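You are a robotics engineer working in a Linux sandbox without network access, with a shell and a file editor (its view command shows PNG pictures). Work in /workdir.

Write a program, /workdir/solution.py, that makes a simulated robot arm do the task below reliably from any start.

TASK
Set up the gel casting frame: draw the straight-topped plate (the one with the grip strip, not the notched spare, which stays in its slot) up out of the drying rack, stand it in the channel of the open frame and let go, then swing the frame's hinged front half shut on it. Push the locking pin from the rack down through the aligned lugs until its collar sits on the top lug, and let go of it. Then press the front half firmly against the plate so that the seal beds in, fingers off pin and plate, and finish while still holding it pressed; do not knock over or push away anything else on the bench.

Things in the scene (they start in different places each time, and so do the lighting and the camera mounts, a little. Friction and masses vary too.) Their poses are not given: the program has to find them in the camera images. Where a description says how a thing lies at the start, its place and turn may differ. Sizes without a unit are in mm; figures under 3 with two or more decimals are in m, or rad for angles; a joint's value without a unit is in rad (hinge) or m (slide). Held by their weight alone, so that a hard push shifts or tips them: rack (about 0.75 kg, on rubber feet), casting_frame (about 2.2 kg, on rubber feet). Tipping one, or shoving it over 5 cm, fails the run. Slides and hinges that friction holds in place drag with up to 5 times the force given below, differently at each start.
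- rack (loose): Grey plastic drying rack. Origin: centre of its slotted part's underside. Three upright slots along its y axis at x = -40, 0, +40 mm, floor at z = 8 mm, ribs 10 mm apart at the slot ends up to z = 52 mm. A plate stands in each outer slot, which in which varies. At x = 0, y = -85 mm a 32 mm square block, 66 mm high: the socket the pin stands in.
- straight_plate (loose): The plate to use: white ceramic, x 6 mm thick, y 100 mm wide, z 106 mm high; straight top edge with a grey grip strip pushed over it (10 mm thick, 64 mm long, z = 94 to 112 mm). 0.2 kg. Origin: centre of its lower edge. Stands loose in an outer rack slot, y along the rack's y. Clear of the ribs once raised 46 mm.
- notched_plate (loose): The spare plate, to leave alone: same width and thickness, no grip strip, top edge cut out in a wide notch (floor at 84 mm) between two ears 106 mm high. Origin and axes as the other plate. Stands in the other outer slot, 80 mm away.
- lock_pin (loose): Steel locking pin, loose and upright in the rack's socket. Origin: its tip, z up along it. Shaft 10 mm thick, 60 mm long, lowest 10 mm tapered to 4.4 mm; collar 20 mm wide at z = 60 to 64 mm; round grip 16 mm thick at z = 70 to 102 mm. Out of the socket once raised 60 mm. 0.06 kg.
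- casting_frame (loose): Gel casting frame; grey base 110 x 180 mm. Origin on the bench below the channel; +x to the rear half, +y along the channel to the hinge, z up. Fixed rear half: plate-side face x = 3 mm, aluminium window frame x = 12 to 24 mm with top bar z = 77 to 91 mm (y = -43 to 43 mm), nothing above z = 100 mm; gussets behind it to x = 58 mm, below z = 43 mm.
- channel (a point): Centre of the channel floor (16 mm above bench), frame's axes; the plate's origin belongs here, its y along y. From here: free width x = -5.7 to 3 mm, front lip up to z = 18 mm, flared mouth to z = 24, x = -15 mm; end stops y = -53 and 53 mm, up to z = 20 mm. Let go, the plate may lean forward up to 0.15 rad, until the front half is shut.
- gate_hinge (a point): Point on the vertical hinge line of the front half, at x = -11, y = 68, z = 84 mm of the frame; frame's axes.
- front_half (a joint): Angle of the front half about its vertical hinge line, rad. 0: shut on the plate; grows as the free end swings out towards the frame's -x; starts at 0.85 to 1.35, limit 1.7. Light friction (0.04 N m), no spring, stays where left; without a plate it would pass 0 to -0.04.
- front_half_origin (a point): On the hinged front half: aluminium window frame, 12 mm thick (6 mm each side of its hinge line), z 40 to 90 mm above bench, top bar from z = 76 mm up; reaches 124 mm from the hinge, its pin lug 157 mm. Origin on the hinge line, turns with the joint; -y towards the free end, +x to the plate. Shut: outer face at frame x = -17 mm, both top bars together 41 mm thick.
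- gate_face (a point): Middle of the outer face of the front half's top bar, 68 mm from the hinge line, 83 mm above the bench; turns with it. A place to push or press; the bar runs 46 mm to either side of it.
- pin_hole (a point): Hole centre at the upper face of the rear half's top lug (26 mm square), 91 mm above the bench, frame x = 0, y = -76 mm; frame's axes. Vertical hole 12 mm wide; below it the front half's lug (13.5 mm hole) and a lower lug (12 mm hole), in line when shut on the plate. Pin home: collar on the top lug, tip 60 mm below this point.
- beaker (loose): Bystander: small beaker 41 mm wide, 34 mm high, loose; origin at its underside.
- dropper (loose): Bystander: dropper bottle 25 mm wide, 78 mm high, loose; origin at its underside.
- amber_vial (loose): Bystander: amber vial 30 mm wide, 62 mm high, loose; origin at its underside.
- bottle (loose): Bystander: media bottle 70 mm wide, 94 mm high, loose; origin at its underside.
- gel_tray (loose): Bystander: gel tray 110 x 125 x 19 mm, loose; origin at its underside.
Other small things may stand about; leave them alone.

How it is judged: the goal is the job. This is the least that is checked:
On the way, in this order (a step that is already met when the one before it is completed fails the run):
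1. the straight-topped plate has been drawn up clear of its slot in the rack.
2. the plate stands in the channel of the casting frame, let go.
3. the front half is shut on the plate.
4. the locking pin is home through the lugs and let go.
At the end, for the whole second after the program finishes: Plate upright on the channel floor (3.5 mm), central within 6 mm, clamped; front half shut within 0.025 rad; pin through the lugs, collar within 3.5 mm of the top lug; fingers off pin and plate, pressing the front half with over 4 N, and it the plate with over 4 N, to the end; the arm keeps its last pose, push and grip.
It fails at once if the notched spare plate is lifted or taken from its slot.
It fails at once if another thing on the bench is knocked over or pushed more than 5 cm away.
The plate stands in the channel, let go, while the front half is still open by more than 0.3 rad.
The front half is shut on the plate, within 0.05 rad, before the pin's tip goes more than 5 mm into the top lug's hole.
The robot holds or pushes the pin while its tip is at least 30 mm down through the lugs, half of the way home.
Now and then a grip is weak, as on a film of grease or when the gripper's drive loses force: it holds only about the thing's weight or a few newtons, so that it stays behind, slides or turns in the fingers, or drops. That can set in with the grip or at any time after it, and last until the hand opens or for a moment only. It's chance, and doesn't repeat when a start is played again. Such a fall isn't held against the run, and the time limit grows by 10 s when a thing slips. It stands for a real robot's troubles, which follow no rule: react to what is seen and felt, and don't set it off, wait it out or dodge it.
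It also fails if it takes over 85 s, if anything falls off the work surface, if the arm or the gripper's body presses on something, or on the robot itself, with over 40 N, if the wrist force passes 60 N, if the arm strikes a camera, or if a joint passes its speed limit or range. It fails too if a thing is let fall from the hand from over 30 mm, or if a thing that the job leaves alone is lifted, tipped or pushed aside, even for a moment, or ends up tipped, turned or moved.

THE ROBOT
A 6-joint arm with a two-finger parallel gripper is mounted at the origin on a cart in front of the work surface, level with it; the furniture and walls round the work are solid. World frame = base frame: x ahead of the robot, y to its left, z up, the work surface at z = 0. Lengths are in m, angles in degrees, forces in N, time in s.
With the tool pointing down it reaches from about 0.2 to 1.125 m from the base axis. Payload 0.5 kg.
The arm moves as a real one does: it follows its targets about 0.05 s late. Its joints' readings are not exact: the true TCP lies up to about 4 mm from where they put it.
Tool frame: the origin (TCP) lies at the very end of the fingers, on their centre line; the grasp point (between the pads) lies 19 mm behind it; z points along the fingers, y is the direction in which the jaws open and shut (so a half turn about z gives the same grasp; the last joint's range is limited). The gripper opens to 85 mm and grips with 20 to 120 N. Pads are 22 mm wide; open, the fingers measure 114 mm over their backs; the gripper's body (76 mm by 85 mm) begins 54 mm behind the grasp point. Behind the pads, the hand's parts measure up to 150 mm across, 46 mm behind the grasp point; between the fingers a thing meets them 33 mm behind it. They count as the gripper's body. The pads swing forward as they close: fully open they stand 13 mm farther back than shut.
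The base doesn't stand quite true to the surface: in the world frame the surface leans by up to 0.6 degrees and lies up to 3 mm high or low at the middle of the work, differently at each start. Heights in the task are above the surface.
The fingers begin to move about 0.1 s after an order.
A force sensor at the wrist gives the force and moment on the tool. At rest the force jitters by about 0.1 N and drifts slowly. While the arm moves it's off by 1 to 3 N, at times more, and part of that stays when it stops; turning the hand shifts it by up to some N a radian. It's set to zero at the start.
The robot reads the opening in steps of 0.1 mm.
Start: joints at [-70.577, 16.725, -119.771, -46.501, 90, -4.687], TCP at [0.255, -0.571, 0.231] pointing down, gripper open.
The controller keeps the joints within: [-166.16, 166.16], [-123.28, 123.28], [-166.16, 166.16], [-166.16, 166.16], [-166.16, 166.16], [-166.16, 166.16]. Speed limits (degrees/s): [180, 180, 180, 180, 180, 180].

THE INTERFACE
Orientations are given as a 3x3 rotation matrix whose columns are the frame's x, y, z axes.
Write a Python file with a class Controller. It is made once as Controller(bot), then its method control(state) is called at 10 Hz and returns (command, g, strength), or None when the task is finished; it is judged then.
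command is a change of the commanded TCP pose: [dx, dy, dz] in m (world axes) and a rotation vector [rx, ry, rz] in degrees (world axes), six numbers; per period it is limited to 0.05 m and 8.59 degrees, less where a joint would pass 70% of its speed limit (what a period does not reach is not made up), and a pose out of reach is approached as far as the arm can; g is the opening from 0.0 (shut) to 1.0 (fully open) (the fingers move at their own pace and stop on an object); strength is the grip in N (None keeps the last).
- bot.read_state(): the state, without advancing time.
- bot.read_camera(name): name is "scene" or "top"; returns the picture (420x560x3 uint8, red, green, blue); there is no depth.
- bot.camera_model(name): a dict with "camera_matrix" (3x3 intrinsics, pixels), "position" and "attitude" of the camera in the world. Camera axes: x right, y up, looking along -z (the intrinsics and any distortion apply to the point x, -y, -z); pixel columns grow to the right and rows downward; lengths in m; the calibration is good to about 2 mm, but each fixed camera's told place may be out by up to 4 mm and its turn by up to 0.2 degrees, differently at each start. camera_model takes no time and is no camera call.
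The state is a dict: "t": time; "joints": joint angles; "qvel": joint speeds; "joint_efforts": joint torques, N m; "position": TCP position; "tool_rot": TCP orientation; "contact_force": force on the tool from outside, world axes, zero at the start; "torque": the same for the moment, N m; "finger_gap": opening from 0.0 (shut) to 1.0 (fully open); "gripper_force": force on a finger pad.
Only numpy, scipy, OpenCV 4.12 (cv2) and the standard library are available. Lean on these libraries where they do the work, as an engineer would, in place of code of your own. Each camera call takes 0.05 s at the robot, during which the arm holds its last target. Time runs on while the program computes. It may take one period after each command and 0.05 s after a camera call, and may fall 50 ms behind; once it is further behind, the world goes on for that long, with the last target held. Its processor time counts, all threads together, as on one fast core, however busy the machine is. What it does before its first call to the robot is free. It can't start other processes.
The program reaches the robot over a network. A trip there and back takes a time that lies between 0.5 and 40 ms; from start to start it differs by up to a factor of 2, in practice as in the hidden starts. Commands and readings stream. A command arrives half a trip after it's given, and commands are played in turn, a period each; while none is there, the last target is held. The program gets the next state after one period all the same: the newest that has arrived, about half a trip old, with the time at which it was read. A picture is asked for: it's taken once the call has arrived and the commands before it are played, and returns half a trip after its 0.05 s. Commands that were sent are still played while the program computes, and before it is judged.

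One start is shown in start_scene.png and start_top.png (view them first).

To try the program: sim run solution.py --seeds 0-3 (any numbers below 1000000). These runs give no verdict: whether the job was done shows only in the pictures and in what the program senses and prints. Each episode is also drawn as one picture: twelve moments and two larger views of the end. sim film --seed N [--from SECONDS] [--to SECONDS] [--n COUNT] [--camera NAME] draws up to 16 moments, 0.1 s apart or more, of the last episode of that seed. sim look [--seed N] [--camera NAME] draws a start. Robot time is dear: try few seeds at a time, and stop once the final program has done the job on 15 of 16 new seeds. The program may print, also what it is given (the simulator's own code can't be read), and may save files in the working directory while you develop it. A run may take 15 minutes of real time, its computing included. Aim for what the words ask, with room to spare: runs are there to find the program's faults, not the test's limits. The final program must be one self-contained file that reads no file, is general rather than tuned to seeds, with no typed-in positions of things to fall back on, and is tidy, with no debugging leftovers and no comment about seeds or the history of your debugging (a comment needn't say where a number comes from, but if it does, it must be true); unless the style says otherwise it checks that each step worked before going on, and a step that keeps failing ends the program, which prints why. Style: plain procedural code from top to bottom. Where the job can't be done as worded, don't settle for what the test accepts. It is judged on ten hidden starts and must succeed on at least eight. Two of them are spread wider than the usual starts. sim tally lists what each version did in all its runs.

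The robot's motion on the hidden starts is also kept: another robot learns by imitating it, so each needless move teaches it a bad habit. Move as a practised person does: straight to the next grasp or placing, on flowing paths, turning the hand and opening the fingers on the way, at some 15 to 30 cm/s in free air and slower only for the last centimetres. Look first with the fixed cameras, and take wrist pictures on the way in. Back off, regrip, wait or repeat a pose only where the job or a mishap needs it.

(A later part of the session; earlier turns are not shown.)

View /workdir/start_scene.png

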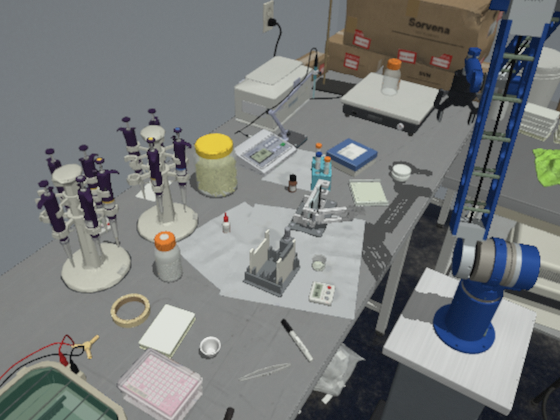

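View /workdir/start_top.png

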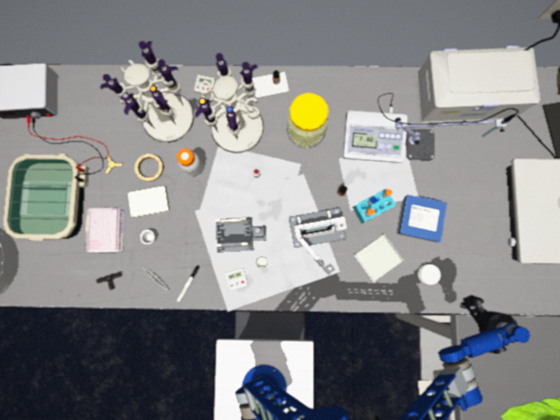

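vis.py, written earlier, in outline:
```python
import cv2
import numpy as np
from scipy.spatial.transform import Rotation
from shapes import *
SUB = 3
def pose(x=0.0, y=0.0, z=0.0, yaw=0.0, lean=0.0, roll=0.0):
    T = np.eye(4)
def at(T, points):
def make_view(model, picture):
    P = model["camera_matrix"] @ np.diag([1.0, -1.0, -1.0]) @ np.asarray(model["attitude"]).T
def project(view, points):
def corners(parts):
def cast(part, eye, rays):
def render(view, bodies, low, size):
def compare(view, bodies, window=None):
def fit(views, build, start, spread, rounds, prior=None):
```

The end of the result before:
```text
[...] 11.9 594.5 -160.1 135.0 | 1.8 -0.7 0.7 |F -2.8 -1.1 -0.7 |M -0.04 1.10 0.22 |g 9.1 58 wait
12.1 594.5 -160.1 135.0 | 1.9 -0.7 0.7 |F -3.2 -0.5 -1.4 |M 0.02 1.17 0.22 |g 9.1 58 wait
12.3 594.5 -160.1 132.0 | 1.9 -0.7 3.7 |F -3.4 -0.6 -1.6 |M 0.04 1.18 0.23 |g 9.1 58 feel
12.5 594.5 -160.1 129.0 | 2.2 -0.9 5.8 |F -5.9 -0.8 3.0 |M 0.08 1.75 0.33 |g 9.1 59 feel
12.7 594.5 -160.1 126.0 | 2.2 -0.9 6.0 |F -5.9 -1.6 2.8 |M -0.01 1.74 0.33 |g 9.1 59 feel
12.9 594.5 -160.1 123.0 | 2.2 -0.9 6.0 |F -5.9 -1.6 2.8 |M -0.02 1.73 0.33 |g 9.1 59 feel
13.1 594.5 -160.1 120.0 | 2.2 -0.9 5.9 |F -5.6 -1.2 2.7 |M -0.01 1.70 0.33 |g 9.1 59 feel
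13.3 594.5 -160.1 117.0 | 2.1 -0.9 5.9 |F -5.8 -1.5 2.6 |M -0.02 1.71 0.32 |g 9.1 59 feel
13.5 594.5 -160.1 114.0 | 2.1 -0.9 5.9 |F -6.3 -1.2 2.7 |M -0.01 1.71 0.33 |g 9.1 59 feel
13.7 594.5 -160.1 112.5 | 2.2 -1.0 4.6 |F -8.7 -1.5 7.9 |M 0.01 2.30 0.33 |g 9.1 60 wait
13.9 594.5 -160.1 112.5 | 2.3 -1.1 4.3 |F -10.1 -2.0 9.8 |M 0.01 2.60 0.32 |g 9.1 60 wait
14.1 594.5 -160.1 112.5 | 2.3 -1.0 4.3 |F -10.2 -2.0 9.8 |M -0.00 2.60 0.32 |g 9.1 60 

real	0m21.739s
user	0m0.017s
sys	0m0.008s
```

```bash
cd /workdir; cat > pv.py <<'E'
import pickle,sys
from vis import *
T=[]
for r in sys.argv[2:]:
  L=pickle.load(open('logs/r%03d.pkl'%int(r),'rb'))
  for i,n,im in L['pics'][2:]:
    if n not in sys.argv[1]: continue
    v=make_view(L['m'][n],im);u=project(v,L['st'][min(i,len(L['st'])-1)][0]['position']*1000)
    T.append(cv2.resize(cv2.getRectSubPix(im,(110,110),tuple(u.round())),None,fx=4,fy=4,interpolation=cv2.INTER_CUBIC))
while len(T)%4:T.append(T[0]*0)
cv2.imwrite('pics/z1.png',np.vstack([np.hstack(T[i:i+4]) for i in range(0,len(T),4)])[:,:,::-1])
E
python3 pv.py scene,top 0
```

View /workdir/pics/z1.png

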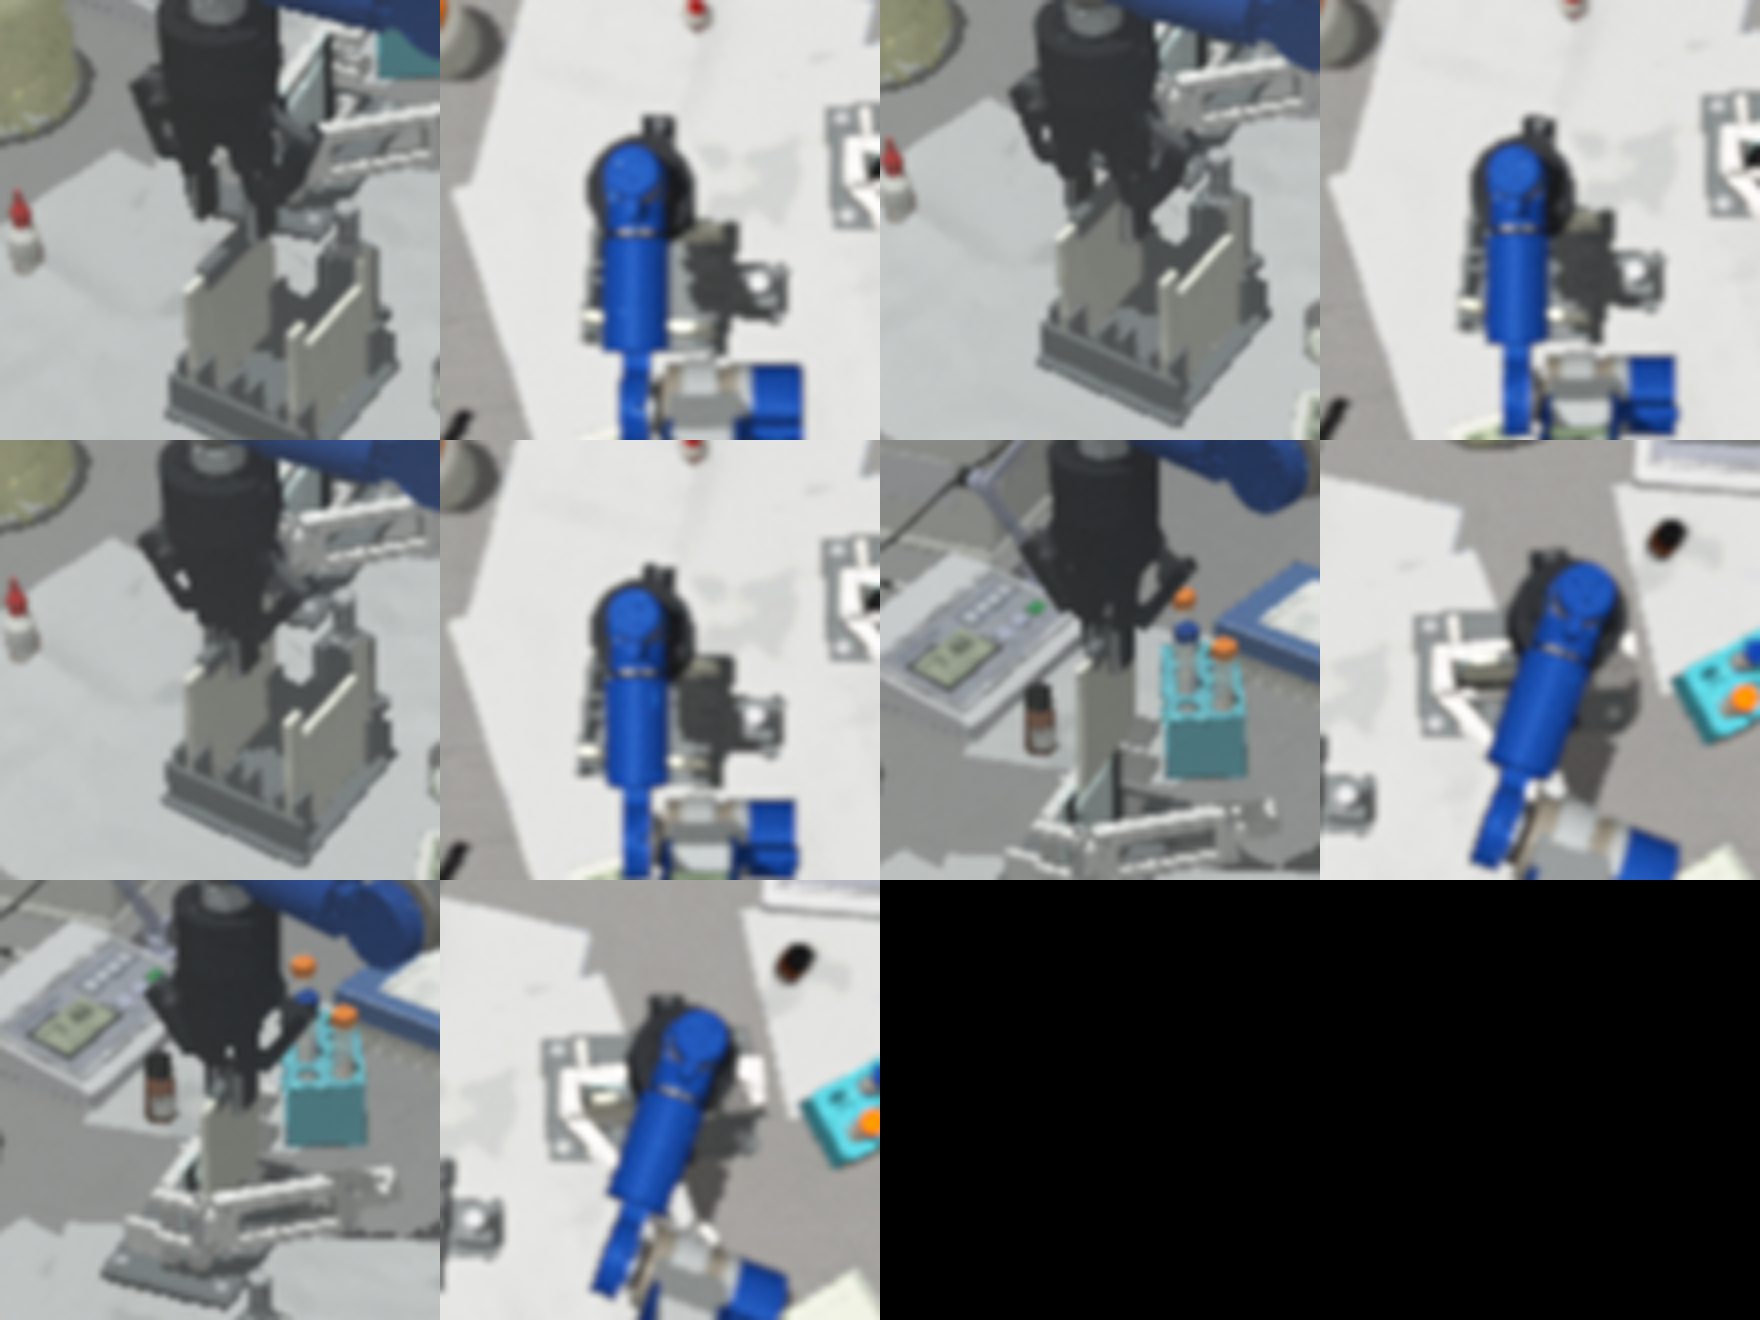

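```bash
cd /workdir; cat > p0.py <<'E'
"""Set up the gel casting frame: plate into the channel, front half shut, pin home, press.

Things are found by drawing box models of them and fitting the drawings to the pictures. The last
millimetres are felt. Lengths are in mm and angles in rad. The steps of the job are generators that
yield one command a period.
"""
from types import SimpleNamespace

import cv2
import numpy as np
from scipy.spatial.transform import Rotation

cv2.setNumThreads(1)

# Models: lists of (material, x0, x1, y0, y1, z0, z1). "round" parts are cylinders along z.
E
cat > p1.py <<'E'

SUB = 3             # rays across a pixel
PERIOD = 0.1        # s
FAST = 280.0        # mm/s in free air
ACCEL = 700.0       # mm/s^2
TURN = 200.0        # mm of path that one rad of turning counts as
PLATE_HOLD = 83.0   # fingertips above the held plate's lower edge
PIN_HOLD = 72.0     # fingertips above the held pin's tip
TRIES = 3


class Failed(Exception):
    """The job can't go on."""


class Slipped(Exception):
    """The thing has left the fingers."""


# ---------------------------------------------------------------- geometry

def pose(x=0.0, y=0.0, z=0.0, yaw=0.0, lean=0.0, roll=0.0):
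    T = np.eye(4)
    T[:3, :3] = Rotation.from_euler("ZYX", [yaw, lean, roll]).as_matrix()
    T[:3, 3] = x, y, z
    return T


def at(T, points):
    return np.asarray(points, float) @ T[:3, :3].T + T[:3, 3]


def within(T, points):
    return (np.asarray(points, float) - T[:3, 3]) @ T[:3, :3]


def heading(T):
    return np.arctan2(T[1, 0], T[0, 0])


def corners(parts):
    b = np.array([part[1:] for part in parts], float)
    return np.stack([b[:, [i, j, k]] for i in (0, 1) for j in (2, 3) for k in (4, 5)], axis=1)


def gate_pose(frame, angle):
    return frame @ pose(-11, 68, 0, -angle)


# ---------------------------------------------------------------- seeing

def look(bot):
    """The top view and the scene view."""
    views = []
    for name, blur in (("top", 0.75), ("scene", 0.6)):
        model, picture = bot.camera_model(name), np.float32(bot.read_camera(name))
        P = np.asarray(model["camera_matrix"]) @ np.diag([1.0, -1.0, -1.0]) @ np.asarray(model["attitude"]).T
        views.append(SimpleNamespace(P=P, eye=1000 * np.asarray(model["position"]), grey=picture.mean(axis=2), blur=blur))
    return views


def project(view, points):
    h = (points - view.eye) @ view.P.T
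    return h[..., :2] / h[..., 2:]


def cast(part, eye, rays):
    """Depth at which each ray meets a part (inf if it misses), and the axis of the face it meets."""
    ends = [((part[1 + 2 * a] - eye[a]) / rays[a], (part[2 + 2 * a] - eye[a]) / rays[a]) for a in range(3)]
    near, far = [np.minimum(*e) for e in ends], [np.maximum(*e) for e in ends]
    if part[0].startswith("round"):
        x, y = (part[1] + part[2]) / 2 - eye[0], (part[3] + part[4]) / 2 - eye[1]
        flat = rays[0] ** 2 + rays[1] ** 2
        middle = (x * rays[0] + y * rays[1]) / flat
        chord = (((part[2] - part[1]) / 2) ** 2 - (x * rays[1] - y * rays[0]) ** 2 / flat) / flat
        chord = np.sign(chord) * np.sqrt(abs(chord))
        near[:2], far[:2] = [middle - chord] * 2, [middle + chord] * 2
    depth = np.maximum(np.maximum(near[0], near[1]), near[2])
    face = np.where(depth == near[2], 2, depth != near[0])
    return np.where(depth < np.minimum(np.minimum(far[0], far[1]), far[2]), depth, np.inf), face


def render(view, bodies, low, size):
    """Depth, face label (0: background) and body number for the rays of a window. A body is (parts, pose)."""
    u, v = (np.float32(low[a] + (np.arange(size[a] * SUB) + 0.5) / SUB - 0.5) for a in (0, 1))
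    depth = np.full((len(v), len(u)), 1e4, np.float32)
    label, owner, materials = np.zeros(depth.shape, np.int32), np.zeros(depth.shape, np.float32), {}
    for index, (parts, T) in enumerate(bodies):
        M = np.float32(T[:3, :3].T @ np.linalg.inv(view.P))
        eye = within(T, view.eye).tolist()
        outline = (project(view, at(T, corners(parts))) - low + 0.5) * SUB
        for part, a, b in zip(parts, outline.min(1).clip(0).astype(int), outline.max(1).clip(0).astype(int) + 1):
            box = np.s_[a[1]:b[1], a[0]:b[0]]
            with np.errstate(divide="ignore", invalid="ignore"):
                d, face = cast(part, eye, [m[0] * u[box[1]] + (m[1] * v[box[0], None] + m[2]) for m in M])
            front = d < depth[box]
            np.copyto(depth[box], d, where=front)
            np.copyto(label[box], 1 + 3 * materials.setdefault(part[0], len(materials)) + face, where=front)
            owner[box][front] = index
    return depth, label, owner


def compare(view, bodies):
    """Draw the bodies, each kind of face in the grey that suits the picture best, and take the difference."""
    outline = np.vstack([project(view, at(T, corners(parts))).reshape(-1, 2) for parts, T in bodies])
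    limit = np.array(view.grey.shape[::-1])
    low = np.clip(outline.min(0).astype(int) - 5, 0, limit - 8)
    w, h = np.clip(outline.max(0).astype(int) + 7, low + 8, limit) - low
    seen = view.grey[low[1]:low[1] + h, low[0]:low[0] + w]
    depth, label, owner = render(view, bodies, low, (w, h))

    pixel = (np.arange(h * SUB) // SUB)[:, None] * w + np.arange(w * SUB) // SUB
    count = label.max() + 1
    cover = np.bincount((pixel * count + label).ravel(), minlength=h * w * count).reshape(h, w, count)
    cover = cv2.GaussianBlur(np.float32(cover) / SUB ** 2, (5, 5), view.blur).reshape(h, w, count)
    on = cover[..., 0] < 0.97
    bare = np.float32(np.dstack([seen * ~on, ~on]))
    bare = cv2.GaussianBlur(bare, (0, 0), 1.2) + 0.01 * cv2.GaussianBlur(bare, (0, 0), 4)
    ground = (bare[..., 0] + 1e-9 * seen.mean()) / (bare[..., 1] + 1e-9)

    faces, rest = cover[on][:, 1:], (seen - cover[..., 0] * ground)[on]
    weight = np.ones(len(faces), np.float32)
    for _ in range(3):
        A = faces.T * weight
        greys = np.linalg.solve(A @ faces + 0.02 * np.eye(count - 1), A @ rest + 0.02 * seen.mean()).clip(0, 270)
        error = rest - faces @ greys
        weight = np.float32(1 / (1 + (error / 15) ** 2))
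    drawn = cover[..., 1:] @ greys + cover[..., 0] * ground

    # An edge in the picture moves with the nearest surface beside it.
    nearest = cv2.erode(np.round(depth) * 8 + owner, np.ones((4 * SUB + 1,) * 2))[SUB // 2::SUB, SUB // 2::SUB][on]
    rows, cols = np.nonzero(on)
    rays = np.c_[cols + low[0], rows + low[1], np.ones(len(rows))] @ np.linalg.inv(view.P).T
    slope, seen_slope = (np.stack(np.gradient(image)[::-1], axis=-1)[on] for image in (drawn, seen))
    a, b = (s / np.sqrt((s ** 2).sum(1, keepdims=True) + 8 ** 2) for s in (slope, seen_slope))
    return SimpleNamespace(error=error, weight=weight, slope=slope, owner=(nearest % 8).astype(int),
                           points=view.eye + rays * (nearest // 8)[:, None],
                           match=2 * (a * b).sum() / ((a * a).sum() + (b * b).sum() + 1))


def likeness(views, build, q):
    """How well the edges agree, 1 at best. build(q, k) gives the bodies for parameters q in view k."""
    return np.mean([compare(view, build(q, k)).match for k, view in enumerate(views)])


def fit(views, build, start, spread, rounds):
    """Robust Gauss-Newton fit of the parameters, which are expected within about spread of start."""
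    q, spread = np.array(start, float), np.array(spread, float)
    for _ in range(rounds):
        H, g = np.eye(len(q)), (start - q) / spread
        for k, view in enumerate(views):
            bodies = build(q, k)
            c = compare(view, bodies)
            back, here, J = np.linalg.inv([T for _, T in bodies]), project(view, c.points), []
            for nudge in np.diag(spread) * 1e-3:
                shift = (np.array([T for _, T in build(q + nudge, k)]) @ back)[c.owner]
                moved = np.einsum("nij,nj->ni", shift[:, :3, :3], c.points) + shift[:, :3, 3]
                J.append(-1e3 * ((project(view, moved) - here) * c.slope).sum(1))
            weighted = np.array(J) * c.weight / 25 ** 2
            H += weighted @ np.transpose(J)
            g += weighted @ c.error
        q += spread * np.linalg.solve(H, g)
    return q


def best(views, build, guesses):
    return max(guesses, key=lambda q: likeness(views, build, q))


def search(view, bodies, count):
    """Rough (x, y, yaw) of the places on the bench where the top view has edges like the bodies' upper ones."""
    cell, low, size, pad = 4.0, np.array([200.0, -600.0]), (190, 300), 40
    yaws = np.radians(np.arange(-180, 180, 5))
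    boxes = np.vstack([at(T, corners(parts)) for parts, T in bodies])
    marks = []
    for c in boxes:
        for a, b in ((1, 3), (5, 7), (1, 5), (3, 7)):
            n = int(np.linalg.norm(c[b] - c[a]) // 16)
            marks += [(*(c[a] + (c[b] - c[a]) * (i + 0.5) / n), b - a == 4) for i in range(n)]
    marks = np.array(marks)
    for a, b in zip(boxes.min(1), boxes.max(1)):
        under = ((marks[:, :2] > a[:2] - 1) & (marks[:, :2] < b[:2] + 1)).all(1) & (marks[:, 2] < b[2] - 1)
        marks = marks[~under]

    levels, edges = np.round(marks[:, 2], -1), {}
    x, y = np.meshgrid(*(low[a] + cell * np.arange(-pad, size[a] + pad) for a in (0, 1)), indexing="ij")
    for z in set(levels):
        plan = cv2.remap(view.grey, np.float32(project(view, np.dstack([x, y, 0 * x + z]))), None, cv2.INTER_LINEAR)
        gx, gy = np.gradient(plan)
        norm = gx ** 2 + gy ** 2 + 8 ** 2
        edges[z] = [cv2.GaussianBlur(e / norm, (0, 0), 0.9) for e in (gx ** 2 - gy ** 2, 2 * gx * gy)]
    scores = np.zeros((len(yaws), *size), np.float32)
    for score, yaw in zip(scores, yaws):
        along = {z: cv2.addWeighted(e[0], np.cos(2 * yaw), e[1], np.sin(2 * yaw), 0) for z, e in edges.items()}
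        cells = np.round(at(pose(yaw=yaw), marks[:, :3]) / cell).astype(int) + pad
        for (i, j, _), z, across in zip(cells, levels, marks[:, 3]):
            (np.subtract if across else np.add)(score, along[z][i:i + size[0], j:j + size[1]], out=score)
    found = []
    for _ in range(count):
        k, i, j = np.unravel_index(scores.argmax(), scores.shape)
        found.append([*(low + cell * np.array([i, j])), yaws[k]])
        scores[np.cos(yaws - yaws[k]) > 0.9, max(i - 3, 0):i + 4, max(j - 3, 0):j + 4] = -np.inf
    return found


def rack_bodies(q, k):
    """q: x, y, yaw; the scene view's offset in x and y; then x, y and lean of the plate and of the spare."""
    rack = pose(q[0] + k * q[3], q[1] + k * q[4], 0, q[2])
    return [(RACK, rack), (PLATE, rack @ pose(q[5], q[6], 8, lean=q[7])),
            (SPARE, rack @ pose(q[8], q[9], 8, lean=q[10])), (PIN, rack @ pose(0, -85, 6))]


def frame_bodies(q, k):
    """q: x, y, yaw; the scene view's offset in x and y; the front half's angle."""
    frame = pose(q[0] + k * q[3], q[1] + k * q[4], 0, q[2])
    return [(FRAME, frame), (GATE, gate_pose(frame, q[5]))]


def survey(views):
    """Find the rack with its plates and pin, and the frame with its front half."""
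    top = views[:1]
    spread = [20, 20, 0.3, 10, 10, 1, 2, 0.04, 1, 2, 0.04]
    places = search(views[0], [(RACK, pose()), (PLATE, pose(40, 0, 8)), (PLATE, pose(-40, 0, 8))], 10)
    r = best(views, rack_bodies, [fit(top, rack_bodies, [*p, 0, 0, 40, 0, 0, -40, 0, 0], spread, 2) for p in places])
    r = best(views, rack_bodies, [fit(views, rack_bodies, [*r[:5], x, 0, 0, -x, 0, 0], spread, 12) for x in (40, -40)])

    spread = [20, 20, 0.3, 3, 3, 0.3]
    f = best(views, frame_bodies, [[*p, *r[3:5], 1.1] for p in search(views[0], [(FRAME, pose())], 6)])
    f = best(views, frame_bodies, [[*f[:5], angle] for angle in np.arange(0.6, 1.71, 0.05)])
    f = fit(views, frame_bodies, f, spread, 10)
    note('match', likeness(views, rack_bodies, r), likeness(views, frame_bodies, f), r, f)
    for name, build, q in (("rack", rack_bodies, r), ("casting frame", frame_bodies, f)):
        if likeness(views, build, q) < 0.55:
            raise Failed(f"the {name} is not to be seen")

    # The cameras' mounts are about equally uncertain: the truth is taken half way between them.
    half = np.r_[(r[3:5] + f[3:5]) / 4, 0]
    rack, plate, spare, pin, frame, _ = (pose(*half) @ T for _, T in rack_bodies(r, 0) + frame_bodies(f, 0))
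    return SimpleNamespace(rack=rack, plate=plate, spare=spare, pin=pin, frame=frame, gate=f[5])
E
cat > p2.py <<'E'


# ---------------------------------------------------------------- moving and feeling

def spot(T, x, y, z, turn=0.0):
    """Hand pose (x, y, z, direction of the jaws) at a point of T, the jaws along T's x axis plus turn."""
    middle = np.arctan2(T[1, 3], T[0, 3]) + 0.4
    return np.r_[at(T, [x, y, z]), middle + (heading(T) - middle + np.pi / 2) % np.pi - np.pi / 2 + turn]


def tip(arm):
    return 1000 * np.asarray(arm.state["position"])


def gap(arm):
    return 85 * arm.state["finger_gap"]


def tare(arm):
    arm.zero = np.median(arm.loads[-3:], axis=0)


def moment(arm):
    """In N mm."""
    return 1000 * (arm.loads[-1] - arm.zero)[3:]


def force(arm):
    """Force on the hand. Its level part is read from the moment, which is much steadier during motion."""
    lever = 230.0
    return np.array([-moment(arm)[1] / lever, moment(arm)[0] / lever, (arm.loads[-1] - arm.zero)[2]])


def give(arm):
    """A small level move that yields to a side force."""
    side = force(arm)[:2]
    size = np.linalg.norm(side)
    return np.r_[side / max(size, 1e-6) * np.clip(0.15 * (size - 0.8), 0, 0.8), 0]


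def step(arm, target):
    change, arm.target = target - arm.target, target
    arm.speed = np.linalg.norm(change[:3]) / PERIOD
    yield [*change[:3] / 1000, 0.0, 0.0, np.degrees(change[3])], arm.opening / 85, arm.strength
    if arm.holding and gap(arm) < 3:
        arm.holding = False
        raise Slipped


def shift(arm, change):
    yield from step(arm, arm.target + np.r_[change, 0])


def travel(arm, legs, end_speed=0.0, until=lambda: False):
    """Flow through the legs, each (hand pose, speed), rounding the corners. True if until() cut it short."""
    scale = np.array([1, 1, 1, TURN])
    points = np.array([arm.target] + [target for target, _ in legs]) * scale
    knots, limits, u = [points[0]], [legs[0][1]], np.linspace(0, 1, 20)[:, None]
    for i, b in enumerate(points[1:-1]):
        a, c = (b + (p - b) * min(0.5, 50 / (np.linalg.norm(p - b) + 1e-9)) for p in points[[i, i + 2]])
        knots += list((1 - u) ** 2 * a + 2 * u * (1 - u) * b + u ** 2 * c)
        limits += [legs[i][1]] * 10 + [legs[i + 1][1]] * 10
    knots = np.c_[knots + [points[-1]], limits + [legs[-1][1]]]
    way = np.r_[0, np.cumsum(np.linalg.norm(np.diff(knots[:, :-1], axis=0), axis=1) + 1e-6)]
    s, ds = np.linspace(0, way[-1], int(way[-1] / 3) + 5, retstep=True)
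    *path, speed = (np.interp(s, way, column) for column in knots.T)

    bend = np.linalg.norm(np.gradient(np.gradient(path, ds, axis=1), ds, axis=1), axis=0)
    speed = np.minimum(speed, np.sqrt(1.5 * ACCEL / (bend + 1e-9)))
    speed[0], speed[-1] = arm.speed, end_speed
    speed = np.sqrt((speed ** 2 + 2 * ACCEL * abs(s - s[:, None])).min(axis=1))
    times = np.r_[0, np.cumsum(2 * ds / (speed[1:] + speed[:-1]))]
    for t in np.linspace(0, times[-1], int(np.ceil(times[-1] / PERIOD)) + 1)[1:]:
        yield from step(arm, np.array([np.interp(t, times, column) for column in path]) / scale)
        if until():
            return True
        if np.linalg.norm(arm.state["contact_force"]) > 35:
            yield from step(arm, np.r_[tip(arm), arm.target[3:]])
            raise Failed("the hand ran into something")
    return False


def lower(arm, z, speed, push):
    """Go down towards height z, yielding sideways. True if something pushed back with that force."""
    while arm.target[2] > z:
        yield from shift(arm, give(arm) - [0, 0, (speed if force(arm)[2] < 2.5 else 8) * PERIOD])
        if force(arm)[2] > push:
            return True
    return False


def grip(arm, width):
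    """Close lightly, so that hand and thing line up without shoving what it stands in, then tighten."""
    tare(arm)
    arm.opening, arm.strength = 0, 20
    for _ in range(12):
        before = gap(arm)
        yield from shift(arm, give(arm))
        if gap(arm) < width + 6 and before - gap(arm) < 0.5:
            break
    note('grip', gap(arm), force(arm), arm.state['gripper_force'])
    if not width - 5 < gap(arm) < width + 6:
        raise Slipped
    arm.holding = True


def draw_up(arm, height):
    """Draw the held thing straight up, yielding sideways."""
    top = arm.target[2] + height
    while arm.target[2] < top:
        arm.strength = min(arm.strength + 12, 80)
        yield from shift(arm, give(arm) + [0, 0, min(arm.speed + 25, 120) * PERIOD])


def let_go(arm, opening):
    arm.holding, arm.opening = False, opening
    yield from shift(arm, [0, 0, tip(arm)[2] - arm.target[2]])
    for _ in range(15):
        if gap(arm) > min(opening, 34) - 6:
            return
        yield from step(arm, arm.target)
    raise Failed("the fingers do not open")


# ---------------------------------------------------------------- the steps of the job

def correct(world, error):
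    for name in ("rack", "plate", "spare", "pin", "frame"):
        getattr(world, name)[:3, 3] += error


def move_plate(arm, world):
    frame, plate = world.frame, world.plate
    arm.opening = 38
    hold = spot(plate, 0, 0, PLATE_HOLD)
    up = np.array([0, 0, 1, 0])
    yield from travel(arm, [(hold + 95 * up, FAST), (hold + 30 * up, FAST), (hold, 80)])
    yield from grip(arm, 10)
    taken = tip(arm)
    yield from draw_up(arm, 50)
    y = within(plate, taken)[1]
    seat = 16 + PLATE_HOLD
    yield from travel(arm, [(np.r_[arm.target[:2], 235, arm.target[3]], FAST), (spot(frame, -8, y, 235), FAST),
                            (spot(frame, -8, y, seat + 92), FAST), (spot(frame, -8, y, seat + 62), 70)], end_speed=40)
    tare(arm)
    for _ in range(20):
        sink = 3 * (within(frame, arm.target[:3])[2] > seat + 38 and force(arm)[2] < 3)
        yield from shift(arm, frame[:3, :3] @ [1.0, 0, -sink])
        if -force(arm) @ frame[:3, 0] > 0.8:
            break
    else:
        raise Failed("no rear half")
    err = within(frame, tip(arm))[0] + force(arm) @ frame[:3, 0] / 3.5
    note('rear', err, within(frame, tip(arm)), force(arm), moment(arm))
    correct(world, frame[:3, 0] * err)
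    y = within(plate, taken)[1]
    yield from step(arm, spot(frame, -1.2, y, arm.target[2] - 2))
    for attempt in range(6):
        yield from lower(arm, seat - 14, 25, 5)
        here = within(frame, tip(arm))
        note('down', here - [0, y, seat], force(arm) @ frame[:3, :3], moment(arm) @ frame[:3, :3])
        if here[2] < seat + 8:
            break
        y -= 2.5 * np.sign(moment(arm) @ frame[:3, 0])
        yield from travel(arm, [(spot(frame, -1.2, here[1], here[2] + 4), 40), (spot(frame, -1.2, y, here[2] + 5), 8)])
    else:
        raise Failed("the plate does not go into the channel")
    yield from let_go(arm, 36)


def shut_gate(arm, world):
    frame = world.frame

    def behind(angle, z):
        return np.r_[at(gate_pose(frame, angle), [-17, -95, z]), spot(frame, 0, 0, 0, np.pi / 2 - angle)[3]]

    yield from travel(arm, [(spot(frame, -1, 0, 140), 150)], end_speed=150)
    arm.opening, arm.strength = 0, 40
    start = world.gate + 0.2
    yield from travel(arm, [(spot(frame, -1, 0, 160), FAST), (behind(start, 150), FAST), (behind(start, 100), FAST), (behind(start, 76), 120)]
                      + [(behind(a, 76), 250) for a in np.linspace(world.gate + 0.1, 0.05, 12)], end_speed=20)
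    for _ in range(20):
        yield from shift(arm, frame[:3, 0] * 1.0)
        note('  g', within(frame, tip(arm)), force(arm) @ frame[:3, :3])
        if -force(arm) @ frame[:3, 0] > 5:
            break
    note('gate', within(frame, tip(arm)), force(arm))


def move_pin(arm, world):
    frame, pin = world.frame, world.pin
    yaw = spot(frame, 0, 0, 0)[3]
    up = np.array([0, 0, 1, 0])
    away = arm.target - np.r_[frame[:3, 0] * 12, 0]
    hold = np.r_[at(pin, [0, 0, PIN_HOLD]), yaw]
    yield from travel(arm, [(away + 6 * up, 100), (away + 40 * up, FAST)], end_speed=200)
    arm.opening = 40
    yield from travel(arm, [(away + 95 * up, FAST), (hold + 95 * up, FAST), (hold + 35 * up, FAST), (hold, 80)])
    yield from grip(arm, 16)
    y = (tip(arm) - pin[:3, 3]) @ frame[:3, 1]
    yield from draw_up(arm, 62)
    home = 31 + PIN_HOLD
    yield from travel(arm, [(np.r_[arm.target[:2], 232, yaw], FAST), (spot(frame, 0, y - 76, 232), FAST),
                            (spot(frame, 0, y - 76, home + 90), FAST), (spot(frame, 0, y - 76, home + 68), 50)], end_speed=25)
    tare(arm)
    for dx, dy in ((0, 4), (0, -4), (4, 0), (-4, 0), (0, 8), (0, -8)):
        if not (yield from lower(arm, home + 45, 25, 5)):
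            if not (yield from lower(arm, home + 5, 50, 6)):
                yield from lower(arm, home - 16, 20, 6)
        here = within(frame, tip(arm))
        note('pin', here - [0, y - 76, home], force(arm) @ frame[:3, :3])
        if here[2] < home + 7:
            break
        yield from travel(arm, [(spot(frame, *here[:2], home + 68), 50), (spot(frame, dx, y - 76 + dy, home + 68), 10)])
    else:
        raise Failed("the pin does not go home")
    yield from let_go(arm, 40)


def press(arm, world):
    frame = world.frame
    yield from travel(arm, [(spot(frame, 0, -76, 125), 150)], end_speed=150)
    arm.opening = 62
    yield from travel(arm, [(spot(frame, 0, -76, 150), FAST), (spot(frame, 3.5, 0, 150), FAST), (spot(frame, 3.5, 0, 105), FAST), (spot(frame, 3.5, 0, 77), 80)])
    yield from grip(arm, 41)
    arm.strength = 40
    for _ in range(6):
        yield from shift(arm, give(arm))
    note('press', gap(arm), arm.state['gripper_force'], within(frame, tip(arm)), force(arm))


def job(bot, arm):
    world = survey(look(bot))
    yield [0.0] * 6, 1.0, None
    jaws = -np.asarray(arm.state["tool_rot"])[:, 1]
    arm.target = np.r_[tip(arm), np.arctan2(jaws[1], jaws[0])]
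    note('start', arm.target)
    yield from move_plate(arm, world)
    yield from shut_gate(arm, world)
    yield from move_pin(arm, world)
    yield from press(arm, world)


class Controller:
    def __init__(self, bot):
        self.arm = SimpleNamespace(state=None, target=np.zeros(4), speed=0.0, opening=85, strength=20, holding=False,
                                   loads=[], zero=np.zeros(6))
        self.job = job(bot, self.arm)

    def control(self, state):
        self.arm.state = state
        self.arm.loads.append(np.r_[state["contact_force"], state["torque"]])
        try:
            return next(self.job, None)
        except Failed as reason:
            print(f"Stopped: {reason}.")
            return None
E
cat > mk.sh <<'E'
cat p0.py shapes.py p1.py p2.py > full.py; cat full.py log.py > dev.py; grep -v '^ *note(' full.py > solution.py
E
sh mk.sh; cat > t3.py <<'E'
import os; os.environ['OPENBLAS_NUM_THREADS']='1'
import pickle,time
from dev import *
for k in range(16):
    d=pickle.load(open('data/s%03d.pkl'%k,'rb'))
    t=time.time();survey(look(SimpleNamespace(camera_model=lambda n:d[n+'_m'],read_camera=lambda n:d[n][1])))
print(time.time()-t)
E
python3 t3.py; sim run dev.py --seeds 0-0
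```

```text
0.0 match 0.89 0.8 [504.3   67.37  -0.1   -8.08  -1.25  40.68  -0.76  -0.   -40.12  -1.72   0.  ] [ 597.25 -160.8     0.07  -10.48    0.97    0.92]
0.0 match 0.82 0.82 [588.33 126.31   0.47   3.46   0.7  -41.24   1.36   0.02  38.43   0.7    0.02] [ 652.97 -164.8    -0.09    3.1     2.74    0.98]
0.0 match 0.85 0.79 [562.54 142.8   -0.04  -6.01   8.56  39.22   0.75   0.   -40.08  -0.43  -0.  ] [ 685.67 -131.32   -0.27   -8.11   11.88    1.11]
0.0 match 0.88 0.82 [470.35 139.74   0.25   2.48   5.46  40.75  -0.55  -0.02 -39.49  -0.07  -0.01] [ 511.9  -119.7    -0.22    2.75    3.9     1.34]
0.0 match 0.88 0.84 [617.84  61.2   -0.05   7.01  -2.45 -42.09   0.88   0.03  39.12   0.54   0.02] [ 548.03 -155.2    -0.21    8.19   -5.58    1.32]
0.0 match 0.88 0.84 [636.12 162.18   0.07   5.94   0.83  40.62  -0.29  -0.01 -38.98  -1.68  -0.01] [499.92 -77.95  -0.28   6.23   0.26   0.98]
0.0 match 0.84 0.82 [646.86  73.17   0.13   5.91  -2.04  39.8   -0.13   0.02 -40.39   0.01   0.02] [ 648.17 -159.25   -0.13    5.41   -1.53    0.91]
0.0 match 0.9 0.85 [550.51 204.14   0.04  -3.4    0.3  -40.58  -1.14   0.01  39.95  -0.9    0.  ] [549.2  -67.55   0.11  -5.78   1.7    0.93]
0.0 match 0.87 0.81 [503.72 153.38   0.37   5.06   1.2   40.17  -0.6    0.   -39.63  -1.14  -0.  ] [ 622.17 -119.73   -0.11    7.11   -1.8     0.93]
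0.0 match 0.83 0.79 [585.91  98.77   0.37  -7.51   4.25  39.28  -0.18   0.02 -39.98   0.23   0.02] [ 496.3  -162.71    0.16   -6.86    3.01    1.24]
0.0 match 0.87 0.83 [536.19 181.36  -0.01   0.85  -1.83 -39.48  -1.29   0.01  40.25  -0.44   0.  ] [532.62 -92.47   0.12  -0.25  -0.94   1.27]
0.0 match 0.83 0.71 [550.63 194.62  -0.08   1.01   5.1  -38.53  -0.76  -0.01  40.53  -0.98  -0.01] [ 663.17 -119.46   -0.23    1.79    4.55    0.94]
0.0 match 0.91 0.86 [561.14 217.22   0.01  -0.39  -3.81 -39.87  -0.49  -0.01  40.52  -0.55  -0.01] [691.86 -41.04  -0.24   1.49  -6.31   1.34]
0.0 match 0.9 0.84 [619.9  211.32   0.06  -3.17  -1.13 -39.82  -1.67   0.01  40.35  -0.33   0.  ] [511.75 -77.53  -0.3   -3.14  -2.26   1.23]
0.0 match 0.86 0.8 [598.55 209.16   0.42   2.85   0.63 -39.99  -0.23  -0.01  40.06  -0.19  -0.01] [ 560.27 -124.24    0.06    3.48   -0.23    1.3 ]
0.0 match 0.89 0.82 [609.43 179.24  -0.08  -3.67  -0.51 -40.16  -1.93   0.    40.34  -0.93  -0.01] [663.99 -66.19  -0.13  -5.58   1.8    1.3 ]
1.077024221420288
seed 0: ran (27.41 s, 1.19 s of it while the program computed)
  peaks (forces smoothed over 0.04 s; joint_speed as a share of its limit): {'wrist_N': 16.92, 'joint_speed': 0.44}
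  printed:
    0.0 match 0.89 0.8 [504.29  67.35  -0.1   -8.08  -1.23  40.66  -0.72  -0.   -40.15  -1.72   0.01] [ 597.25 -160.81    0.07  -10.48    0.98    0.92]
    1.4 start [ 255.31 -570.4   230.79    0.42]
    5.5 grip 10.05 [ 3.35 -0.37 -1.89] 20.11
    9.3 rear 2.12 [  2.99  -0.09 137.51] [-3.   -0.46  1.43] [-106.69  690.09  114.61]
    11.1 down [-0.96 -0.27 -1.3 ] [-4.45  3.8  15.74] [ 874.43 1023.16  -26.83]
    14.3   g [-33.95 -28.81  80.58] [-1.89  0.14  2.63]
    14.4   g [-32.49 -28.73  79.47] [-2.   -0.5   2.54]
    14.5   g [-31.19 -28.05  78.21] [-2.03 -0.56  2.79]
    14.6   g [-29.91 -27.37  77.28] [-2.2  -0.69  2.68]
    14.7   g [-28.7  -26.85  76.75] [-2.12 -0.8   2.33]
    14.8   g [-27.64 -26.63  76.53] [-3.12 -1.52  3.77]
    14.9   g [-26.54 -26.66  76.54] [-2.87 -1.77  2.94]
    15.0   g [-26.21 -26.67  76.44] [-6.68 -1.99  7.38]
    15.0 gate [-26.21 -26.67  76.44] [-6.54 -2.42  7.38]
    18.2 grip 15.23 [-1.66 -0.12  3.96] 23.74
    23.2 pin [ 1.87 -1.23 -1.22] [-0.72  0.44  6.06]
    25.5 grip 40.2 [2.68 0.33 0.6 ] 23.87
    26.1 press 39.7 43.68 [ 4.99  1.32 77.59] [1.16 0.64 5.92]
    logs/r001.pkl
seed 0 drawn, picture: /workdir/pics/film_18_0.png
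1 run
```

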